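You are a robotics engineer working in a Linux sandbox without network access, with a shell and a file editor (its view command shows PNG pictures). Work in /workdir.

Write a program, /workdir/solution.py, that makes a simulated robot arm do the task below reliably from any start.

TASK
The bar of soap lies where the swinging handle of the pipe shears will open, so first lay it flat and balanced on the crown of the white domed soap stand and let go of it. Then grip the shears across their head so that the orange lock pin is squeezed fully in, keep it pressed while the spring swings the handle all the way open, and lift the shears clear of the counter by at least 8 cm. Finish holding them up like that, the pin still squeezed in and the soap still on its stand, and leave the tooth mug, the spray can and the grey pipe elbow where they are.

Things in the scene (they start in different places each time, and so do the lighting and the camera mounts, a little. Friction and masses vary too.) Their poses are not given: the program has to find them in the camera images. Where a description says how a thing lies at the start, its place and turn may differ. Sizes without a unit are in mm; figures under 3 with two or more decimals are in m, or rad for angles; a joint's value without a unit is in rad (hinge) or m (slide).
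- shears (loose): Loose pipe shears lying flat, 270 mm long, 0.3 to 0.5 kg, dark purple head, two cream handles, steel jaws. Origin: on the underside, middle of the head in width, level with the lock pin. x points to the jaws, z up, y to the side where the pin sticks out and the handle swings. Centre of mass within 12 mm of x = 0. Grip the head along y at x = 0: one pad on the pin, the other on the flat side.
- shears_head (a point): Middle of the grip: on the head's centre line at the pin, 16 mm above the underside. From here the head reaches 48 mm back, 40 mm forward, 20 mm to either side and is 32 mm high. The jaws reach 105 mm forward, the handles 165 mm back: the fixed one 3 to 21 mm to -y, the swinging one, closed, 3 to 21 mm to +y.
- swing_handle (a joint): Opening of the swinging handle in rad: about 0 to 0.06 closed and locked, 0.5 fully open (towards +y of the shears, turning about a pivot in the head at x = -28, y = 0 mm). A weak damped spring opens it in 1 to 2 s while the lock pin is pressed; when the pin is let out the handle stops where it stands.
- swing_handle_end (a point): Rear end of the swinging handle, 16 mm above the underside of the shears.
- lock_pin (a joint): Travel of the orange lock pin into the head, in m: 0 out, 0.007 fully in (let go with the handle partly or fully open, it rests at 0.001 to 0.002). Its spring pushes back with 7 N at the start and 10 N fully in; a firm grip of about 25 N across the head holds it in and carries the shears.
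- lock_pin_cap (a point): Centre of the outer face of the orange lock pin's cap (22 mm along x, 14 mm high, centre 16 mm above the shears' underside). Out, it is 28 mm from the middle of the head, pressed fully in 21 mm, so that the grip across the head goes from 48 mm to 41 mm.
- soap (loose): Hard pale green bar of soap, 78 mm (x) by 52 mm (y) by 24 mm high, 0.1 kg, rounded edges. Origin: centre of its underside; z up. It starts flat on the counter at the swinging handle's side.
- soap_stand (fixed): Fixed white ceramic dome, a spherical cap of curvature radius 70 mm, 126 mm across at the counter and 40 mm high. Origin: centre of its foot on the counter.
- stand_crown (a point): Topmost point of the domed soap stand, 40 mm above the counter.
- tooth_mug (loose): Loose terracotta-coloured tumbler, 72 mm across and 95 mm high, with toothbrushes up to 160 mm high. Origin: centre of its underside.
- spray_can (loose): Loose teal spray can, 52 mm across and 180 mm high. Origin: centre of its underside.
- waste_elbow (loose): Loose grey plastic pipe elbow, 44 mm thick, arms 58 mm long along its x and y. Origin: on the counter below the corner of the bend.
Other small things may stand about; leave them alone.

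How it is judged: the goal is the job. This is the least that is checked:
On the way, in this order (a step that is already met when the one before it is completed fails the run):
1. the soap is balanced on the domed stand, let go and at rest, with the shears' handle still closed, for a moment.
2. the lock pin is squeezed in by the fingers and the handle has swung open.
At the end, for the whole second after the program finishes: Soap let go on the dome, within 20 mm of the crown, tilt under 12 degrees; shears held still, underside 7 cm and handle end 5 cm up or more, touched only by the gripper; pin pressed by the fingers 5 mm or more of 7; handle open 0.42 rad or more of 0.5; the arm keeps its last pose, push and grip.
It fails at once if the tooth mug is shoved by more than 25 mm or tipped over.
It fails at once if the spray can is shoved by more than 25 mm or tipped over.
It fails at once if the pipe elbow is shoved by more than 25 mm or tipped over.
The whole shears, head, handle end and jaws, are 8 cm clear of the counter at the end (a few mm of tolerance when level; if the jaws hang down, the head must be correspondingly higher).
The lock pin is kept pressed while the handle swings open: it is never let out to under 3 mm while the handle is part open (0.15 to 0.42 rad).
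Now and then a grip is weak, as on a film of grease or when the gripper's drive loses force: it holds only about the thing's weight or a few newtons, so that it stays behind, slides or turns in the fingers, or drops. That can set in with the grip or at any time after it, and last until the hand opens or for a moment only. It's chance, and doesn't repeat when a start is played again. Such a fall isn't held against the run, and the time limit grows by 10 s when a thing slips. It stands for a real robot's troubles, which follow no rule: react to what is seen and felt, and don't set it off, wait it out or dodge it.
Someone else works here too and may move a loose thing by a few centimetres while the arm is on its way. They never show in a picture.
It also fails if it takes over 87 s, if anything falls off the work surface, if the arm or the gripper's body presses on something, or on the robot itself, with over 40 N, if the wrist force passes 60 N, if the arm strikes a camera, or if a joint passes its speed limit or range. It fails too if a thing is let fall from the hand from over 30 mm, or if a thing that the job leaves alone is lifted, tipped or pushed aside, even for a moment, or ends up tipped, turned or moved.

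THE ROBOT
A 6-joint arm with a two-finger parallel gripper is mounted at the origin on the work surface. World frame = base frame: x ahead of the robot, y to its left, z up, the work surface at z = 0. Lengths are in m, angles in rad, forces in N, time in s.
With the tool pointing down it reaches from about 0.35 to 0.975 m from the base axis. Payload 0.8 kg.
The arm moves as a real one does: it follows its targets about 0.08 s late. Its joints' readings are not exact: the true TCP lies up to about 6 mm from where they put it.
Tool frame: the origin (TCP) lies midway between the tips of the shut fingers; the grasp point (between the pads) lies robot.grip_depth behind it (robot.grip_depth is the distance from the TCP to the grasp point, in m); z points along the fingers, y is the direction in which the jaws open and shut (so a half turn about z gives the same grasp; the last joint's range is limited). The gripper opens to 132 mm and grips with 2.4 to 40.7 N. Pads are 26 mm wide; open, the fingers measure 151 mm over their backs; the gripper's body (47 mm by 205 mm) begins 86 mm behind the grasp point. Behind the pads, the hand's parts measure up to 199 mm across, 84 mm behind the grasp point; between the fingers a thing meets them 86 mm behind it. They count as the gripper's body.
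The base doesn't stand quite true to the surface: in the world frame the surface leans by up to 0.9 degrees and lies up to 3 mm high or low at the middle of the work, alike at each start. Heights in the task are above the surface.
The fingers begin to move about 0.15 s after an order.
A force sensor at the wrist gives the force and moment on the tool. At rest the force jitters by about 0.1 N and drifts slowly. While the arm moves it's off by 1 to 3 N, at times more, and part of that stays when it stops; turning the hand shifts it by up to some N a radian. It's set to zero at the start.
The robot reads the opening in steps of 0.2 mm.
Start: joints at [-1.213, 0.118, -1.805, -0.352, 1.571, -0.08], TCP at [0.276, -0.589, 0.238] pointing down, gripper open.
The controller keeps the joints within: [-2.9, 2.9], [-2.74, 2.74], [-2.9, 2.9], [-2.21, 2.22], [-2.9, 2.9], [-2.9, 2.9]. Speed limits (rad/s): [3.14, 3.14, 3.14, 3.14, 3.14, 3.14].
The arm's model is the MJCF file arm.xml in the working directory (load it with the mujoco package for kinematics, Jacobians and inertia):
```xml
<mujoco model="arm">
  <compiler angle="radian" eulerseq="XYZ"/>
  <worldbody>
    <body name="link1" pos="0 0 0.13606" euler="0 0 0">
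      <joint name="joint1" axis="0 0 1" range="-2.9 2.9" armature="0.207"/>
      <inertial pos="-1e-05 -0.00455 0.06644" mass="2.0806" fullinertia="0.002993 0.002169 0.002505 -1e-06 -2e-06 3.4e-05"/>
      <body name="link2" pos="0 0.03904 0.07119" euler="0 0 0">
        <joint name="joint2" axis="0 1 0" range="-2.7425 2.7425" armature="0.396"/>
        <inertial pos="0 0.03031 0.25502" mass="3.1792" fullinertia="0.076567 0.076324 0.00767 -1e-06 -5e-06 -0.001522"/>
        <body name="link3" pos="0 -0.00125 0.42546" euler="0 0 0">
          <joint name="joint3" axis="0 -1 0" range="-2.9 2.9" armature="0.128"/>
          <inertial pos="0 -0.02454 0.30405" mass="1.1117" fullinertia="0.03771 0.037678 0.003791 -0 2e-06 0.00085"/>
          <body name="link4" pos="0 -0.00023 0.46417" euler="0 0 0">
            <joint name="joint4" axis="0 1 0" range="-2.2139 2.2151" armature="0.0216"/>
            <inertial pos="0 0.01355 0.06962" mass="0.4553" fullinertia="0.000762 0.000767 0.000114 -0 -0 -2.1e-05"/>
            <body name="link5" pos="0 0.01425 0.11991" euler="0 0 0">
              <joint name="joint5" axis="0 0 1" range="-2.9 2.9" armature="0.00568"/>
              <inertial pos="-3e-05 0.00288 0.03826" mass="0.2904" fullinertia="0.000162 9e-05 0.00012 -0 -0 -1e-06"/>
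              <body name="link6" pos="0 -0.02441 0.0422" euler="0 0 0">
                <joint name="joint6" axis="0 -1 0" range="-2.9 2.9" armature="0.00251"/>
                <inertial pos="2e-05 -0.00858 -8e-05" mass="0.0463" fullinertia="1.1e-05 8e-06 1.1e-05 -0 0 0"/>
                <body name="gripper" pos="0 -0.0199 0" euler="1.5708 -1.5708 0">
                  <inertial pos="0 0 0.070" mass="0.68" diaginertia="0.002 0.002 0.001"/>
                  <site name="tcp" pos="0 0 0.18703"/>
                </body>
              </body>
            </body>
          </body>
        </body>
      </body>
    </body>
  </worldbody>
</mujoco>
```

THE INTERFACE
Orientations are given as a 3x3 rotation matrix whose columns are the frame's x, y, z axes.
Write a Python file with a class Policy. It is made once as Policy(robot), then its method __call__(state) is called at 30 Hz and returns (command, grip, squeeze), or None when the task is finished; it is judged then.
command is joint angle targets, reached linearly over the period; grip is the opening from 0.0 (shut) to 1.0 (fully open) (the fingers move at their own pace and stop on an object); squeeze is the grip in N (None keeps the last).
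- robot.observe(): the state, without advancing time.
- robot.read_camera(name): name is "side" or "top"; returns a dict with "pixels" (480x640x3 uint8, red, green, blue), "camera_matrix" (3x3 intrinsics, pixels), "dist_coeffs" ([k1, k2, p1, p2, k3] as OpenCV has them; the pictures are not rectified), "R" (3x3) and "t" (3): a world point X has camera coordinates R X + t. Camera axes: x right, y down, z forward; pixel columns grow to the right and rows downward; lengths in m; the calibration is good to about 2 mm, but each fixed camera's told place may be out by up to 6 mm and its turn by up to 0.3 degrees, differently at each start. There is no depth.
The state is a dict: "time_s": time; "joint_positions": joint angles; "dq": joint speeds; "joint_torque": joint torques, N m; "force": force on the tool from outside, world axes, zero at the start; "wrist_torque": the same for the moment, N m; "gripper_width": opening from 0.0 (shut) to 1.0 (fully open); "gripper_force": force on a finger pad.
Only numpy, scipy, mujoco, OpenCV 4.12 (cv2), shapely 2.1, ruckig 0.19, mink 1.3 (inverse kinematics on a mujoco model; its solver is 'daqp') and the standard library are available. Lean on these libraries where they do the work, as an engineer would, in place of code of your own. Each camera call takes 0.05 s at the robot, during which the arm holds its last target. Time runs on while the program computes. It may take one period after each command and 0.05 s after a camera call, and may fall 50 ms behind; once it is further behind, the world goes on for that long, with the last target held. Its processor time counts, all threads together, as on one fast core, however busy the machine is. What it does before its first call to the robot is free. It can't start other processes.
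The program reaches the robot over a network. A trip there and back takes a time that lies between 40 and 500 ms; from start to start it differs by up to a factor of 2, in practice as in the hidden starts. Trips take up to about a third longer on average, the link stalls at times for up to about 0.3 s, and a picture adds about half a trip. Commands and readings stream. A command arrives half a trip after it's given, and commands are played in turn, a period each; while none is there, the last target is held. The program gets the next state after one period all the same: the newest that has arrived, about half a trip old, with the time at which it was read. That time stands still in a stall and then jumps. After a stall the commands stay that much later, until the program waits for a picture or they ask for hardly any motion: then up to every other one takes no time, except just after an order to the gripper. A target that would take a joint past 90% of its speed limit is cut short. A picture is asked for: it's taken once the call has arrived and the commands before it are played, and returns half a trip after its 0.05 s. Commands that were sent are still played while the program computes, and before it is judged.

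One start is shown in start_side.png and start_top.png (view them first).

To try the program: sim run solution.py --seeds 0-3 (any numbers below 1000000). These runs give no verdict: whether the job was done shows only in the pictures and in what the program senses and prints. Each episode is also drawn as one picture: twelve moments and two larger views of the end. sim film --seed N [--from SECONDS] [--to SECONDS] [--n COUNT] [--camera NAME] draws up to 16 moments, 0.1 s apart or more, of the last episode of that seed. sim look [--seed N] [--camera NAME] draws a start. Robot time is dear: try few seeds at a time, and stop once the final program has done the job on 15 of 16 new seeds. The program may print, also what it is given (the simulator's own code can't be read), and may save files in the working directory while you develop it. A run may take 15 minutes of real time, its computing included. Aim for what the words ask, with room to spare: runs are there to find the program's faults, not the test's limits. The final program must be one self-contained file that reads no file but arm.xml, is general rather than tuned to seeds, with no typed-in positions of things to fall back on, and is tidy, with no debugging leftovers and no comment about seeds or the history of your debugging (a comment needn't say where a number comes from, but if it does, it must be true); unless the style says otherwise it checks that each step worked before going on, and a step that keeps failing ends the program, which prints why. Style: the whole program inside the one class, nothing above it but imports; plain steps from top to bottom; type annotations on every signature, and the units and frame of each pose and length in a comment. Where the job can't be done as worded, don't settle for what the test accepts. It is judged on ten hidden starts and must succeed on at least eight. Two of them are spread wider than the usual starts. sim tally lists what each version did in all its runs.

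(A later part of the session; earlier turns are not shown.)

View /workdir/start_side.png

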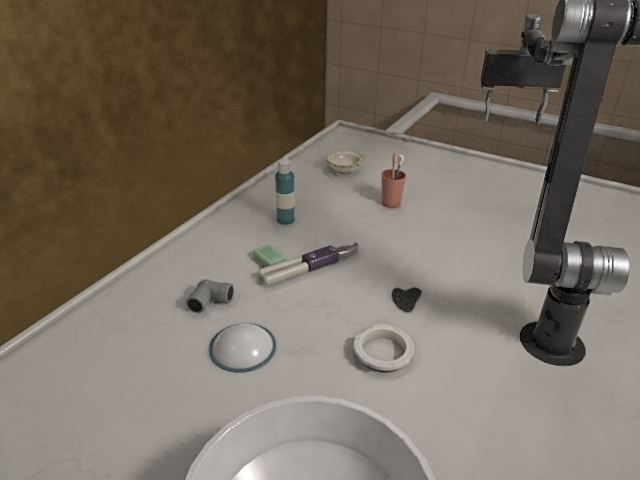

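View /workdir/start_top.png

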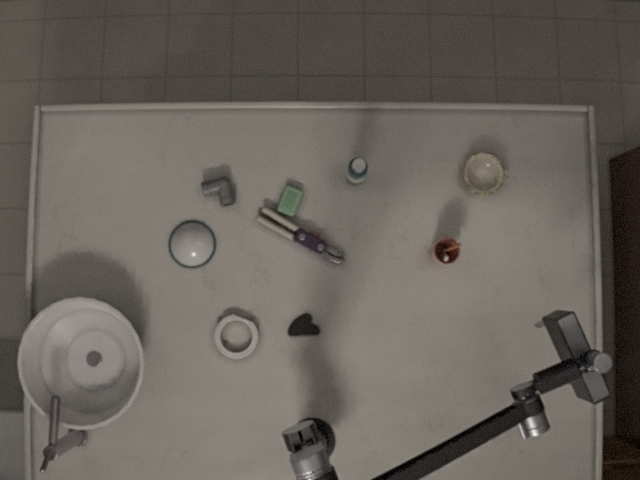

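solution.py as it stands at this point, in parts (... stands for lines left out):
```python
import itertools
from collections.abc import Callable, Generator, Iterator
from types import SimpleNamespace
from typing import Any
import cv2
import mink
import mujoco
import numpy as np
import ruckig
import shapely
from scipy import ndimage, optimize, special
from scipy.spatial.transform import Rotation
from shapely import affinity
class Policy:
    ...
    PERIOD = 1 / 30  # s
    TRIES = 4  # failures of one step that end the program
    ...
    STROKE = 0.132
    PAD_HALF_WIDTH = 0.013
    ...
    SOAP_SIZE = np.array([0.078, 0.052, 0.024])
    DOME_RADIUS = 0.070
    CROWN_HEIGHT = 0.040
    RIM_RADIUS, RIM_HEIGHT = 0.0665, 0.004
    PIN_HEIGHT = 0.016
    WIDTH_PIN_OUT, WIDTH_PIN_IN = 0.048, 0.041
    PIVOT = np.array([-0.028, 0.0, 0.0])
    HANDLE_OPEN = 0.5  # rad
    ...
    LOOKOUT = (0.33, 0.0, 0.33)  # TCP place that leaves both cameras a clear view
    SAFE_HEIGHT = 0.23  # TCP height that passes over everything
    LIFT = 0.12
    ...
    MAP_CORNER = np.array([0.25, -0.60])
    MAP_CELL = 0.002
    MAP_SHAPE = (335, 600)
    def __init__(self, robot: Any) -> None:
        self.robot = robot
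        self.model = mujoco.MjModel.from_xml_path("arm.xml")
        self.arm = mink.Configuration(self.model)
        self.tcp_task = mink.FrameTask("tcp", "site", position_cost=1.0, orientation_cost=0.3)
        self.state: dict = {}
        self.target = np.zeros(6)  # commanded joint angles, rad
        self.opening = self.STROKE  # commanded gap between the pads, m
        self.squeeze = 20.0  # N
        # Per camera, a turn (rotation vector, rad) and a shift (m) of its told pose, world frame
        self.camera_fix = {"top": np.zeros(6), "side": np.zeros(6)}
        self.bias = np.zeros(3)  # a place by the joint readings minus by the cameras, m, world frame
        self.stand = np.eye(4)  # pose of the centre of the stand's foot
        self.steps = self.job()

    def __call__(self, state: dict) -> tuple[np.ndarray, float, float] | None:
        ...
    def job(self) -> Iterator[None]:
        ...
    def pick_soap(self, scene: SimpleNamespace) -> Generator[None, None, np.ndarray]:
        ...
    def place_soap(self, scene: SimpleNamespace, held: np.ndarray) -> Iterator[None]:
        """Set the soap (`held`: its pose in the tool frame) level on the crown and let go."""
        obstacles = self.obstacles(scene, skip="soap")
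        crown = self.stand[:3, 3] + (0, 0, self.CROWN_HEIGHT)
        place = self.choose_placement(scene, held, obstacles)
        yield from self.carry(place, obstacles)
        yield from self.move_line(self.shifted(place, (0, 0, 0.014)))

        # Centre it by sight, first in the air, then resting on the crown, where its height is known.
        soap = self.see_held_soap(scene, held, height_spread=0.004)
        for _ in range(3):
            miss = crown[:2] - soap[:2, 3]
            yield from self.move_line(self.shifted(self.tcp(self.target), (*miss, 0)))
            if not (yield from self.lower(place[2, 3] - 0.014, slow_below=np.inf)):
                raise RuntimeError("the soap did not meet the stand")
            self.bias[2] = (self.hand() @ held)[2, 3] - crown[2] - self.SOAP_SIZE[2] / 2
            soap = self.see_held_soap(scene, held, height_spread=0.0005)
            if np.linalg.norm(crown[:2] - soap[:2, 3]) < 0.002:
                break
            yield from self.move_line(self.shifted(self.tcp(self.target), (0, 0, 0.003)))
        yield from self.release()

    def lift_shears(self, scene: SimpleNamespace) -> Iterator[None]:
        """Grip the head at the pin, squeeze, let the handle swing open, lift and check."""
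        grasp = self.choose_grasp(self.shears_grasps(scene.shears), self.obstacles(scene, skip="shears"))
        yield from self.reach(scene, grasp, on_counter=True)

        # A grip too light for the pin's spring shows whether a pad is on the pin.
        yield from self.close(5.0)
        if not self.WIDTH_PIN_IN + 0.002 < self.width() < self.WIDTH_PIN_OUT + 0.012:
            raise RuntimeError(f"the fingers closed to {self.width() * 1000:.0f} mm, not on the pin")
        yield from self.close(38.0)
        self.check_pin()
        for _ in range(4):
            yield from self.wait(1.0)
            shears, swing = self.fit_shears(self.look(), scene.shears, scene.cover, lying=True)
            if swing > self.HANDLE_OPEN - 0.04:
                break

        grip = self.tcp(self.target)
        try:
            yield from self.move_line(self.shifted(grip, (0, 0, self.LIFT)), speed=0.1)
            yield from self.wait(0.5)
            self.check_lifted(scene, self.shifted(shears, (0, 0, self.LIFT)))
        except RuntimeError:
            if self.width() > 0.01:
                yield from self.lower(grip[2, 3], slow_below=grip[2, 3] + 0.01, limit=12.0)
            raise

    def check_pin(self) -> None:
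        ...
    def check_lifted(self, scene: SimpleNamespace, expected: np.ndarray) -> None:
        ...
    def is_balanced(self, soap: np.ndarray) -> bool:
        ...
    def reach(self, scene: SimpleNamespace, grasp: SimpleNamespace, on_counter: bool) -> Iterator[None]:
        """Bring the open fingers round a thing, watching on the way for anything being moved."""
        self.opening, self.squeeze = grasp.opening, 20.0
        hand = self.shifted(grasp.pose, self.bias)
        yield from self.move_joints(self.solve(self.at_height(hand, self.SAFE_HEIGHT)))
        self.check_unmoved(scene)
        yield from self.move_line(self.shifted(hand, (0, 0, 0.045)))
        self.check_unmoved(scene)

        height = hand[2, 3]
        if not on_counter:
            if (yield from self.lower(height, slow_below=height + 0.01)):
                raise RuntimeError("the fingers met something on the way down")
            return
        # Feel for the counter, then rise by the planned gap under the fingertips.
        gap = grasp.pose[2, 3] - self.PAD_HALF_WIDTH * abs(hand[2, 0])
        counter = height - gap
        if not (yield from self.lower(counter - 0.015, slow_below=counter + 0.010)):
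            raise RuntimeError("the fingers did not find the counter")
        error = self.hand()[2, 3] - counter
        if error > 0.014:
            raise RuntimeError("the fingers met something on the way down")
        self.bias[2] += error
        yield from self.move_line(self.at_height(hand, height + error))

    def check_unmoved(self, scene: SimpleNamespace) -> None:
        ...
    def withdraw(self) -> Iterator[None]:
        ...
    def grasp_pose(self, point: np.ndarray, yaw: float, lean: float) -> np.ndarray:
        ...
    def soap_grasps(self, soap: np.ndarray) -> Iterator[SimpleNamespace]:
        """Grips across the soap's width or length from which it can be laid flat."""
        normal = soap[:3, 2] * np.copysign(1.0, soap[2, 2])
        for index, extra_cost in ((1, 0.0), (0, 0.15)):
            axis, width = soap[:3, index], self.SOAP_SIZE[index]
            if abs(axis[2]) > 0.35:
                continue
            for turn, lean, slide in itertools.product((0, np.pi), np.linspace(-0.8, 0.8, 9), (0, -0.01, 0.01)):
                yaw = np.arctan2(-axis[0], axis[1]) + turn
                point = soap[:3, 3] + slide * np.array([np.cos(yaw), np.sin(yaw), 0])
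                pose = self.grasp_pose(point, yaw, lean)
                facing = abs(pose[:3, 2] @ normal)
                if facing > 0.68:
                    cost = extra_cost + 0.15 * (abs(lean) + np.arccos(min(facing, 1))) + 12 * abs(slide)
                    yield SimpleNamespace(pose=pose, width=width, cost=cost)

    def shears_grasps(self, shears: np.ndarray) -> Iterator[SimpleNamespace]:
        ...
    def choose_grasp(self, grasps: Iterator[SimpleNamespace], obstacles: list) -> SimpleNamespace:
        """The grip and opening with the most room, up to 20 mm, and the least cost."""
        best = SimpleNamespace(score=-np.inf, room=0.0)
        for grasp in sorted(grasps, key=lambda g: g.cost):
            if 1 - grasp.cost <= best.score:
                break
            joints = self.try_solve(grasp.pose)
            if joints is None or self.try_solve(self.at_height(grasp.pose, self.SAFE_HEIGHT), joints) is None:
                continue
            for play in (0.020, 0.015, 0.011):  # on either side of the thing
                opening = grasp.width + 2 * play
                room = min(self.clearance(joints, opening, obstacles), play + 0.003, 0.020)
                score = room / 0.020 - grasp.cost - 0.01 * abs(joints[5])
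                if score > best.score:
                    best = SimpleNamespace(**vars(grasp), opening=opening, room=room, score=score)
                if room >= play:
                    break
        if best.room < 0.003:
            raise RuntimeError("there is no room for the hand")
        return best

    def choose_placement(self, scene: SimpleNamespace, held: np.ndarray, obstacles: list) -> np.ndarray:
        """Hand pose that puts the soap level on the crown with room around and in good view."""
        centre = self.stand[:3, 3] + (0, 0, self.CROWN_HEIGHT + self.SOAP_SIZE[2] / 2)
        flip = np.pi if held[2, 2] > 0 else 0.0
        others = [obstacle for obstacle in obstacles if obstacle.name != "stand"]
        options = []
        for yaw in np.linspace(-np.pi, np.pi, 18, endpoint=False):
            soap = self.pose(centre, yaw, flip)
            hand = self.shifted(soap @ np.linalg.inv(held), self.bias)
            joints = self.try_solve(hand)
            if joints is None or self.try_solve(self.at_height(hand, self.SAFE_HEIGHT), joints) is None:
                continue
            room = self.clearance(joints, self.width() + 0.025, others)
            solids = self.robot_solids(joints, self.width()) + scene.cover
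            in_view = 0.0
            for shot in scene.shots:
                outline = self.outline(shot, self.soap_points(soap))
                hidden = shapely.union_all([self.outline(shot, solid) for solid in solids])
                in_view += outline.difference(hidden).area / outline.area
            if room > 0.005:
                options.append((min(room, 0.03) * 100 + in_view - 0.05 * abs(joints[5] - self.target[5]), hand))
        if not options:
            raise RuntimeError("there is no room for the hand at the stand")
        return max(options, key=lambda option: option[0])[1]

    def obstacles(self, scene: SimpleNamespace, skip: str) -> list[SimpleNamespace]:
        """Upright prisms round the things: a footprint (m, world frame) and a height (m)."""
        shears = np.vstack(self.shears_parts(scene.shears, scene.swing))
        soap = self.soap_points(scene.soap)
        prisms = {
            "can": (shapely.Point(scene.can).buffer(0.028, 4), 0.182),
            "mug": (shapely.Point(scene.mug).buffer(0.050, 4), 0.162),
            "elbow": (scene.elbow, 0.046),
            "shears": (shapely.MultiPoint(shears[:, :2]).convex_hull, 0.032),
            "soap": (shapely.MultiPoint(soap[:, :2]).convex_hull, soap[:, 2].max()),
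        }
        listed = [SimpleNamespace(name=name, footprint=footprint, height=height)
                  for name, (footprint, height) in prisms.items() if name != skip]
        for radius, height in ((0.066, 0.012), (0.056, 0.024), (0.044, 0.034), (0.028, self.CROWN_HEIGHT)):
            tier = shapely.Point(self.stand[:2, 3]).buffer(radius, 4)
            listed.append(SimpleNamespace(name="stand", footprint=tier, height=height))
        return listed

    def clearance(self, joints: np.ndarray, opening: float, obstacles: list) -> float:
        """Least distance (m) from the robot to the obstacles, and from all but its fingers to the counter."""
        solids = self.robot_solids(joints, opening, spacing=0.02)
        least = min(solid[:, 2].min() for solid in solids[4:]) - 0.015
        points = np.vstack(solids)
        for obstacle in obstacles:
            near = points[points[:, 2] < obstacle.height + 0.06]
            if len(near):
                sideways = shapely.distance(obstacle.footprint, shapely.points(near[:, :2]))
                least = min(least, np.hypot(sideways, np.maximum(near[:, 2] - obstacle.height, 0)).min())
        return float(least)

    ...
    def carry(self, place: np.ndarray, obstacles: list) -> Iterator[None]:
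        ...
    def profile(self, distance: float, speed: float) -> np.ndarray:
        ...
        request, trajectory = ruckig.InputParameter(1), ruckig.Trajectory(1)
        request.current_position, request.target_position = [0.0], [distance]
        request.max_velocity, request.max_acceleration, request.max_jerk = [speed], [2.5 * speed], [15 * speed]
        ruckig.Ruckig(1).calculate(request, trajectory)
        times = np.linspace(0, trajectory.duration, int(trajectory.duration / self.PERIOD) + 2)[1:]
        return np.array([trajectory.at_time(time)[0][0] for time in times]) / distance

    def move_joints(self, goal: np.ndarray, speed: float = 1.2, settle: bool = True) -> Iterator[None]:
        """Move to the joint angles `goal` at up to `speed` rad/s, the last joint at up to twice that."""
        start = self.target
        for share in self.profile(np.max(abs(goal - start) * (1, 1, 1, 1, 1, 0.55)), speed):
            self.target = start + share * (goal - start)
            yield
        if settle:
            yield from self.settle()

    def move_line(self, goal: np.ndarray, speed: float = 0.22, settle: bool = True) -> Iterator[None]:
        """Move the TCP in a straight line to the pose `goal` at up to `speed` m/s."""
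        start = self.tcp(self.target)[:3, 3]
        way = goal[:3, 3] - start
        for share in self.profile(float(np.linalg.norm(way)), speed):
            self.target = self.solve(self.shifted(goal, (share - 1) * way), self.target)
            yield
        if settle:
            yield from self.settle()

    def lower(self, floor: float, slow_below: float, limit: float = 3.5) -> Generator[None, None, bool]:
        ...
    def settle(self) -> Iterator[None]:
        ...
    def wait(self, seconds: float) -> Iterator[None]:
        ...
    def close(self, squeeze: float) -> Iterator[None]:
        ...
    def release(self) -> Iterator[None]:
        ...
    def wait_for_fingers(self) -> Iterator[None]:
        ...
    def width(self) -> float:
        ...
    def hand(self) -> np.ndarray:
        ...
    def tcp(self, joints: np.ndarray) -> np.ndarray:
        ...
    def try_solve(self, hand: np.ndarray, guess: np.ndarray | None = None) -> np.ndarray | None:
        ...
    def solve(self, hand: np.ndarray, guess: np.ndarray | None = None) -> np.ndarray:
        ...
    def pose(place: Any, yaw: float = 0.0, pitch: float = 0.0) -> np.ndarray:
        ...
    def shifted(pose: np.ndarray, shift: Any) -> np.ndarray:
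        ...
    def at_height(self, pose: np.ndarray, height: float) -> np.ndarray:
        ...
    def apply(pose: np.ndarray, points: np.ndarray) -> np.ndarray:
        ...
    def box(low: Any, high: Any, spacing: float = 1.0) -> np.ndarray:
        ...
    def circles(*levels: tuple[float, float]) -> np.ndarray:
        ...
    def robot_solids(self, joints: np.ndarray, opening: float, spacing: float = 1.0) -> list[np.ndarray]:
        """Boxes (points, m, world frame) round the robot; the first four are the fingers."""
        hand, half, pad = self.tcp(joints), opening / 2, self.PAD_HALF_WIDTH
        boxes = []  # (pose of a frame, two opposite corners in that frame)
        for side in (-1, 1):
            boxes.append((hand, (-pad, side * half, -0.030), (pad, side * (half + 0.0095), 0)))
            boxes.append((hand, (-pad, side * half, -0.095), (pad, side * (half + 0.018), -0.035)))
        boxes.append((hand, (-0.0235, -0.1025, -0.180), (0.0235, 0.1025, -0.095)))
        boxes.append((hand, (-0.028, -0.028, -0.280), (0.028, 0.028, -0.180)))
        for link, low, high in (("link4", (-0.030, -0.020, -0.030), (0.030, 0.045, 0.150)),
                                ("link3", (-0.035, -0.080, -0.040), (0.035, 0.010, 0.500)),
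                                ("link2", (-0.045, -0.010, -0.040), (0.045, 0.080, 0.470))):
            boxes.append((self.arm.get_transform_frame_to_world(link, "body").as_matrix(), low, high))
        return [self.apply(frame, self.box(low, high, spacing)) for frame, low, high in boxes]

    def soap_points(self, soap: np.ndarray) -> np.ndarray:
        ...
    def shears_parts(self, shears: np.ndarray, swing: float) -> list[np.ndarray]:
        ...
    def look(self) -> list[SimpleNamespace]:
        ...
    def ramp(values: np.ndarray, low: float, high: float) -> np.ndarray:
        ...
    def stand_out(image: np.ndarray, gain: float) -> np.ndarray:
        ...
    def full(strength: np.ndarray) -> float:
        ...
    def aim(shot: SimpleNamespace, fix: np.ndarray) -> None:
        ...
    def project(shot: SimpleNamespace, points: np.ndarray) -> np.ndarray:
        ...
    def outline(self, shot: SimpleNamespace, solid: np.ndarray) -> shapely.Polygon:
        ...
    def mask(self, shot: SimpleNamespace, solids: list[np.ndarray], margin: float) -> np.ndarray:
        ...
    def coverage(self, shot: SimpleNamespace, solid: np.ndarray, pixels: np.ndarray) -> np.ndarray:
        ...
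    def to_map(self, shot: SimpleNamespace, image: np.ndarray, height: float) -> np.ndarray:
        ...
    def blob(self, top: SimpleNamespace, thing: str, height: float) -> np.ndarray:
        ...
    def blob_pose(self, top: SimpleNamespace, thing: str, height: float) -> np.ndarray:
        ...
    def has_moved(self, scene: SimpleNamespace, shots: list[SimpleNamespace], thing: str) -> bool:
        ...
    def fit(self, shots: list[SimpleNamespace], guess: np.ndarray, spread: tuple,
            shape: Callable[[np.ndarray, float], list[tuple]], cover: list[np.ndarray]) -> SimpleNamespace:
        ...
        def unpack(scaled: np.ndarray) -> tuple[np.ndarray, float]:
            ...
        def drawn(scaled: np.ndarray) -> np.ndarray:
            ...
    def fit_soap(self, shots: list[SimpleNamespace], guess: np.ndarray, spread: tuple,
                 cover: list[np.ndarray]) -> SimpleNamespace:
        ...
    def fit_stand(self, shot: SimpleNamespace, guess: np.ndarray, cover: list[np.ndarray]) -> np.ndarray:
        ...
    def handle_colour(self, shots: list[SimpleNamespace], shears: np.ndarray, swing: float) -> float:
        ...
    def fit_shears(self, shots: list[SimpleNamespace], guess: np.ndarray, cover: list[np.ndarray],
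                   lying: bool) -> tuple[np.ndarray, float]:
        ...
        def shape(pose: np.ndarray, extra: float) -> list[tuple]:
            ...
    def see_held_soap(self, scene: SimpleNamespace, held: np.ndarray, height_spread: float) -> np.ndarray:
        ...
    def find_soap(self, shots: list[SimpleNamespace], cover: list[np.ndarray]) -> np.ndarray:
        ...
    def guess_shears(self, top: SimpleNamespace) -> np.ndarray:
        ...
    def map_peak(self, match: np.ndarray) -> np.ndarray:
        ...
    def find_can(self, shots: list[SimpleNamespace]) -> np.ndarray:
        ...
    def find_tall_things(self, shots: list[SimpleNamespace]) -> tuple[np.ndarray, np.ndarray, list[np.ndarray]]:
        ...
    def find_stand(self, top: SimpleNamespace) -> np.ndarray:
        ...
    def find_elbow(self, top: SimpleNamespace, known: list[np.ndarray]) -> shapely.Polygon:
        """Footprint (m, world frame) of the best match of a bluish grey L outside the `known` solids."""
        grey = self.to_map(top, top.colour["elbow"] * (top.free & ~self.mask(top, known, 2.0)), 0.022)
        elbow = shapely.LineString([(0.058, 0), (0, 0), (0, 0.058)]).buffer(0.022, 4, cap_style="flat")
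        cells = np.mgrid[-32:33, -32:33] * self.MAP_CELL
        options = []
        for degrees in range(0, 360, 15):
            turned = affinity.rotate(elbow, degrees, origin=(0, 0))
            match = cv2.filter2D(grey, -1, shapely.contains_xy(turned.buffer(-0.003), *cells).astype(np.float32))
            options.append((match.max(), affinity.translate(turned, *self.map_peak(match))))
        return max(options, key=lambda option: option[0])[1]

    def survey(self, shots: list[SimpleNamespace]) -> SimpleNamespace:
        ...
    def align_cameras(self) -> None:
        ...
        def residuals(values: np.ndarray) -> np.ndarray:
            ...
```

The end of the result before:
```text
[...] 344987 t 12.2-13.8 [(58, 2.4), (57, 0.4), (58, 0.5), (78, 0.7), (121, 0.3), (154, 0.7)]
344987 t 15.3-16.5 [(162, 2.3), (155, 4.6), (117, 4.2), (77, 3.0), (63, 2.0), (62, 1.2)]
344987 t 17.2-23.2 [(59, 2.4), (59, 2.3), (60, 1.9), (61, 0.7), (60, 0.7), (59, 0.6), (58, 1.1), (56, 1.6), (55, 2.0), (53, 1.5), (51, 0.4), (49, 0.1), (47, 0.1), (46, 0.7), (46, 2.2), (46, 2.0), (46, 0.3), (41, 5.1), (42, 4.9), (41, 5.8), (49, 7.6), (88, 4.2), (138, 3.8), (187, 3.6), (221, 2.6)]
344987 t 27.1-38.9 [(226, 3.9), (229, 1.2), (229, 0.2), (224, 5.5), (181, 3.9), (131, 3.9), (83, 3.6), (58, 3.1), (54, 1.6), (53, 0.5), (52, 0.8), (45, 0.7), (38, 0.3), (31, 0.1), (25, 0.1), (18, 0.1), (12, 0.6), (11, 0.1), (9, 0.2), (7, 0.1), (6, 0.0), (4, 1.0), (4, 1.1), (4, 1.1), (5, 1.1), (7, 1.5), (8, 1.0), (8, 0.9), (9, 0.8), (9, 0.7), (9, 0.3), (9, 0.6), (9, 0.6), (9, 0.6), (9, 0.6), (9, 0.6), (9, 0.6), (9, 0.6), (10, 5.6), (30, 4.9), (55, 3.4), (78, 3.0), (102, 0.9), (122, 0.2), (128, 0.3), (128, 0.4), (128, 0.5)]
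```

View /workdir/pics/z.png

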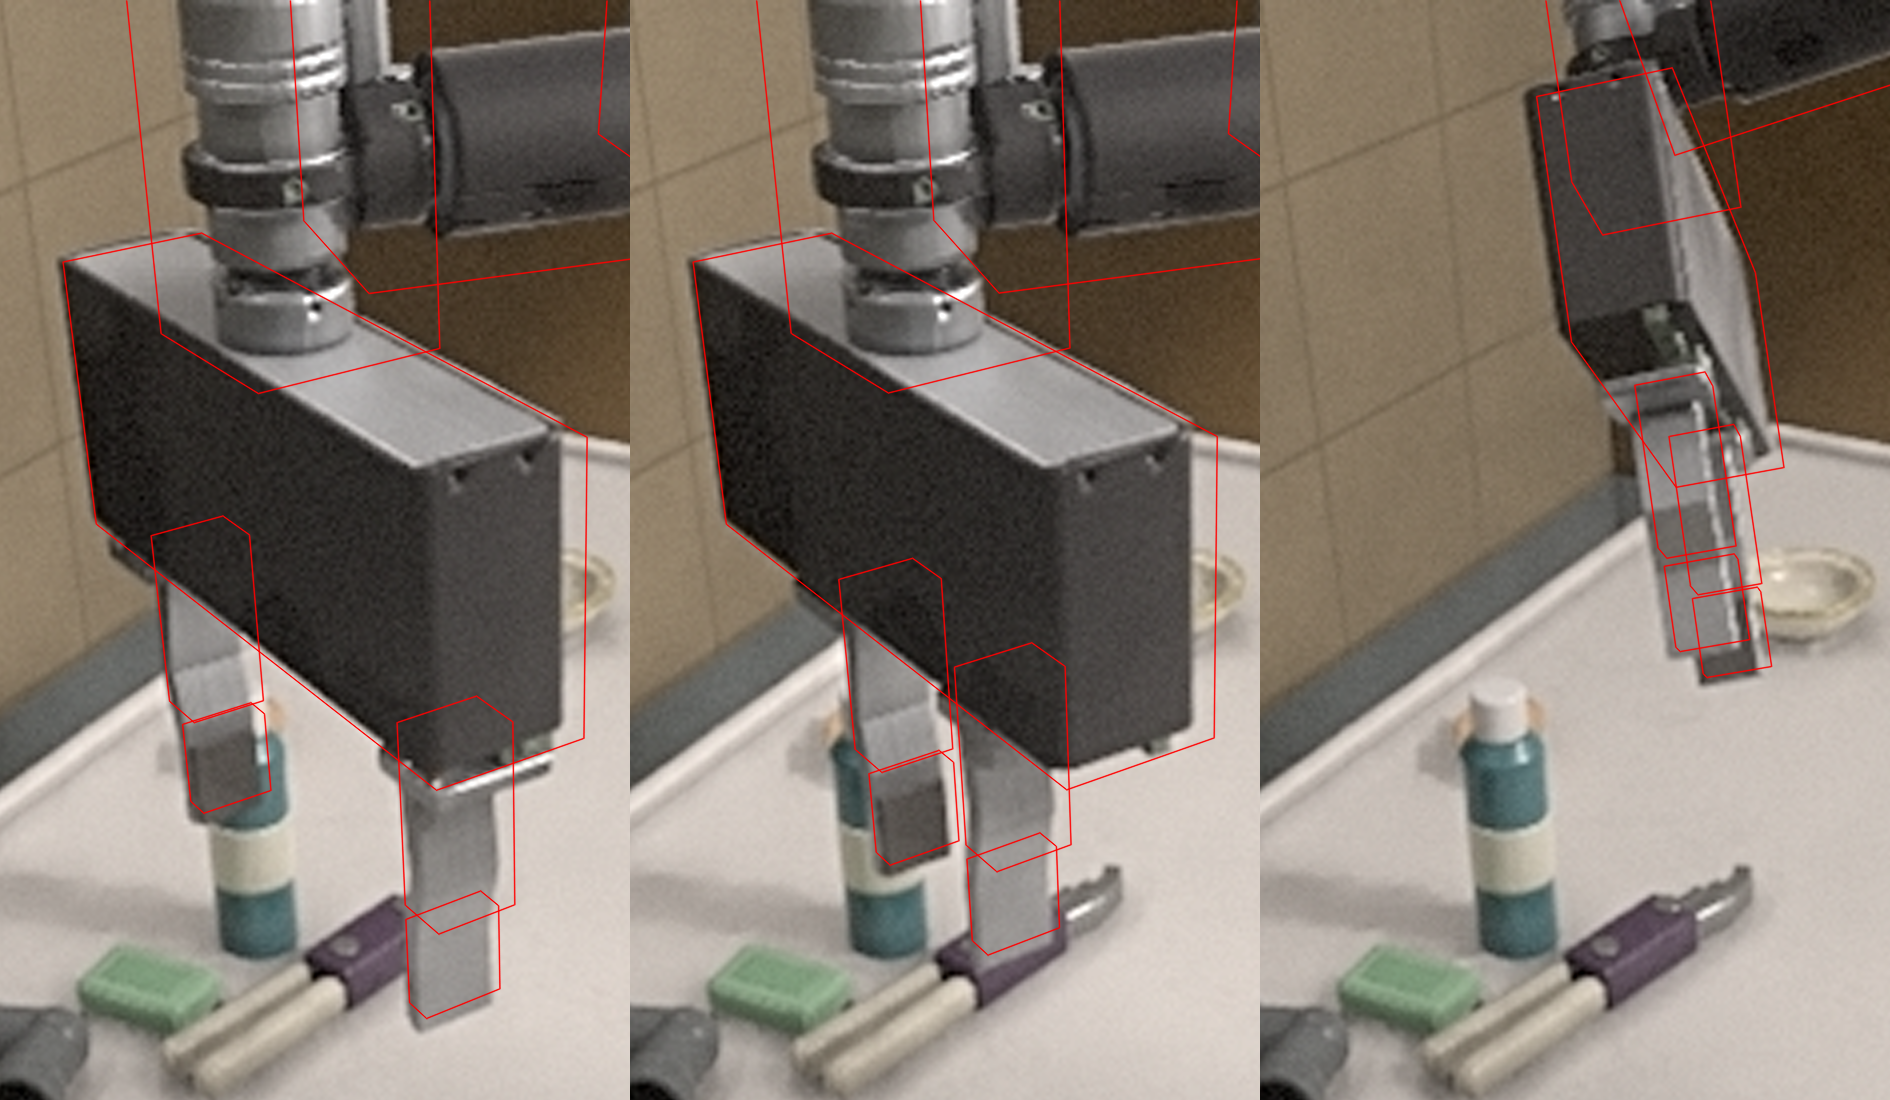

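```bash
cd /workdir; python - <<'E'
s=open('solution.py').read()
def rep(a,b):
    global s
    assert s.count(a)==1,(s.count(a),a); s=s.replace(a,b)
rep("(-pad, side * half, -0.030), (pad, side * (half + 0.0095), 0)","(-pad, side * half, -0.034), (pad, side * (half + 0.0095), 0)")
rep("(pad, side * (half + 0.018), -0.035)","(pad, side * (half + 0.017), -0.043)")
a=s.index('    def obstacles'); b=s.index('    def clearance')
s=s[:a]+'''    def obstacles(self, scene: SimpleNamespace, skip: str) -> list[SimpleNamespace]:
        """Upright prisms round the things: a footprint (m, world frame) and a height (m)."""
        shears = np.vstack(self.shears_parts(scene.shears, scene.swing))
        soap = self.soap_points(scene.soap)
        prisms = [("can", shapely.Point(scene.can).buffer(0.027, 4), 0.182),
                  ("mug", shapely.Point(scene.mug).buffer(0.050, 4), 0.162),
                  ("shears", shapely.MultiPoint(shears[:, :2]).convex_hull, 0.032),
                  ("soap", shapely.MultiPoint(soap[:, :2]).convex_hull, soap[:, 2].max())]
        for inset, height in ((0.0, 0.032), (0.005, 0.040), (0.011, 0.044)):
            prisms.append(("elbow", scene.elbow.buffer(-inset), height))
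        for radius, height in ((0.066, 0.012), (0.056, 0.024), (0.044, 0.034), (0.028, self.CROWN_HEIGHT)):
            prisms.append(("stand", shapely.Point(self.stand[:2, 3]).buffer(radius, 4), height))
        return [SimpleNamespace(name=name, footprint=footprint, height=height)
                for name, footprint, height in prisms if name != skip]

'''+s[b:]
rep('''        """Least distance (m) from the robot to the obstacles, and from all but its fingers to the counter."""''','''        """Least distance (m) from the robot to the obstacles, and from all but its fingers to the counter.

        Distances to tall things count less, since the hand passes them while it moves fastest.
        """''')
rep('''                least = min(least, np.hypot(sideways, np.maximum(near[:, 2] - obstacle.height, 0)).min())''','''                gap = np.hypot(sideways, np.maximum(near[:, 2] - obstacle.height, 0)).min()
                least = min(least, gap * (0.75 if obstacle.height > 0.1 else 1.0))''')
rep('''            for turn, lean, slide in itertools.product((0, np.pi), np.linspace(-0.8, 0.8, 9), (0, -0.01, 0.01)):''','''            for turn, lean, slide in itertools.product((0, np.pi), np.linspace(-0.8, 0.8, 9),
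                                                       np.linspace(-0.018, 0.018, 5)):''')
rep("(0.020, 0.015, 0.011)","(0.020, 0.015, 0.011, 0.008)")
rep("+ 12 * abs(slide)","+ 10 * abs(slide)")
# pace
rep('''        self.squeeze = 20.0  # N
''','''        self.squeeze = 20.0  # N
        self.pace = 0.2  # speed of straight moves, m/s
''')
rep('''        hand = self.shifted(grasp.pose, self.bias)
''','''        self.pace = 0.2 if grasp.room >= 0.018 else 0.08  # the arm keeps to a line better when slow
        hand = self.shifted(grasp.pose, self.bias)
''')
rep('''speed: float = 0.22, settle: bool = True''','''settle: bool = True''')
rep('''to the pose `goal` at up to `speed` m/s."""''','''to the pose `goal`."""''')
rep("float(np.linalg.norm(way)), speed)","float(np.linalg.norm(way)), self.pace)")
rep('''        grip = self.tcp(self.target)
''','''        grip, self.pace = self.tcp(self.target), min(self.pace, 0.1)
''')
rep("(0, 0, self.LIFT)), speed=0.1)","(0, 0, self.LIFT)))")
a=s.index('        place = self.choose_placement'); b=s.index('    def lift_shears')
s=s[:a]+'''        place, room = self.choose_placement(scene, held, obstacles)
        yield from self.carry(place, obstacles)
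        self.pace = 0.2 if room >= 0.025 else 0.08
        yield from self.move_line(self.shifted(place, (0, 0, 0.012)))

        # Centre it roughly and feel for the crown, which tells its height.
        soap = self.see_held_soap(scene, held, height_spread=0.004)
        yield from self.move_line(self.shifted(self.tcp(self.target), (*(crown - soap[:3, 3])[:2], 0)), settle=False)
        if not (yield from self.lower(place[2, 3] - 0.014, slow_below=np.inf, limit=2.0)):
            raise RuntimeError("the soap did not meet the stand")
        touch = self.hand()[2, 3]
        self.bias[2] += touch - place[2, 3]

        # Centre it finely just clear of the crown: a wrist that still pressed would jerk on letting go.
        yield from self.move_line(self.at_height(self.tcp(self.target), touch + 0.002))
        for _ in range(3):
            yield from self.wait(0.3)
            miss = (crown - self.see_held_soap(scene, held, height_spread=0.0007)[:3, 3])[:2]
            centred = np.linalg.norm(miss) < 0.002
            hand = self.shifted(self.hand(), (*miss, 0))
            hand[:3, :3] = place[:3, :3]
            yield from self.move_line(self.at_height(hand, touch + (0.0005 if centred else 0.002)))
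            if centred:
                break
        yield from self.wait(0.3)
        yield from self.release()

'''+s[b:]
rep('''obstacles: list) -> np.ndarray:
        """Hand pose that puts the soap level on the crown with room around and in good view."""''','''obstacles: list) -> tuple[np.ndarray, float]:
        """Hand pose that puts the soap level on the crown in good view, and the room (m) around it."""''')
rep('''                options.append((min(room, 0.03) * 100 + in_view - 0.05 * abs(joints[5] - self.target[5]), hand))''','''                score = min(room, 0.03) * 100 + in_view - 0.05 * abs(joints[5] - self.target[5])
                options.append((score, hand, room))''')
rep('''        return max(options, key=lambda option: option[0])[1]

    def obstacles''','''        return max(options, key=lambda option: option[0])[1:]

    def obstacles''')
open('solution.py','w').write(s)
E
rm pics/z.png; OMP_NUM_THREADS=1 OPENBLAS_NUM_THREADS=1 python off.py | sed 's/side-top.*sw//'
```

View /workdir/pics/z.png

```text
p00 t 0.38 0.49 0.01  0.04 | soap room 20 op 92 lean -0.00 c 0.00 | sh 20 op 88 lean -0.00
p01 t 0.45 0.54 0.15  -0.04 | soap room 19 op 92 lean 0.56 c 0.18 | sh 20 op 88 lean -0.00
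q125739 t 0.47 0.63 0.01  0.01 | soap room 20 op 92 lean -0.00 c 0.00 | sh 20 op 88 lean -0.00
q157198 t 0.48 0.60 0.01  0.08 | soap room 20 op 92 lean -0.00 c 0.00 | sh 20 op 88 lean -0.00
q16562 t 0.46 0.54 0.01  0.05 | soap room 20 op 92 lean -0.00 c 0.00 | sh 20 op 88 lean -0.00
q172560 t 0.48 0.57 1.11  0.00 | soap room 11 op 68 lean -0.56 c 0.27 | sh 11 op 64 lean -0.56
q245586 t 0.43 0.54 1.17  0.03 | soap room 17 op 82 lean -0.39 c 0.30 | sh 20 op 88 lean -0.00
q272374 t 0.50 0.57 0.69  0.01 | soap room 15 op 82 lean 0.39 c 0.12 | sh 20 op 88 lean -0.48
q277708 t 0.56 0.63 1.02  0.01 | soap room 13 op 74 lean 0.56 c 0.27 | sh 20 op 88 lean -0.00
q302805 t 0.47 0.59 0.01  0.00 | soap room 20 op 92 lean -0.00 c 0.00 | sh 20 op 88 lean -0.00
q323541 t 0.46 0.56 0.52  -0.00 | soap room 18 op 92 lean -0.20 c 0.24 | sh 20 op 88 lean -0.00
q414522 t 0.48 0.52 0.05  0.01 | soap room 20 op 92 lean 0.39 c 0.12 | sh 20 op 88 lean -0.72
q43757 t 0.50 0.55 0.01  0.00 | soap room 20 op 92 lean -0.00 c 0.00 | sh 20 op 88 lean -0.00
q45533 t 0.47 0.56 0.01  -0.00 | soap room 20 op 92 lean -0.00 c 0.00 | sh 20 op 88 lean -0.48
q53473 t 0.50 0.65 1.05  0.00 | soap room 14 op 74 lean -0.00 c 0.09 | sh 20 op 88 lean -0.00
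q58474 t 0.47 0.51 0.01  0.01 | soap room 20 op 92 lean -0.00 c 0.00 | sh 20 op 88 lean -0.00
q65275 t 0.42 0.63 0.01  0.04 | soap room 20 op 92 lean -0.00 c 0.00 | sh 20 op 88 lean -0.00
q89635 t 0.45 0.56 0.01  -0.01 | soap room 20 op 92 lean -0.00 c 0.00 | sh 20 op 88 lean -0.48
```

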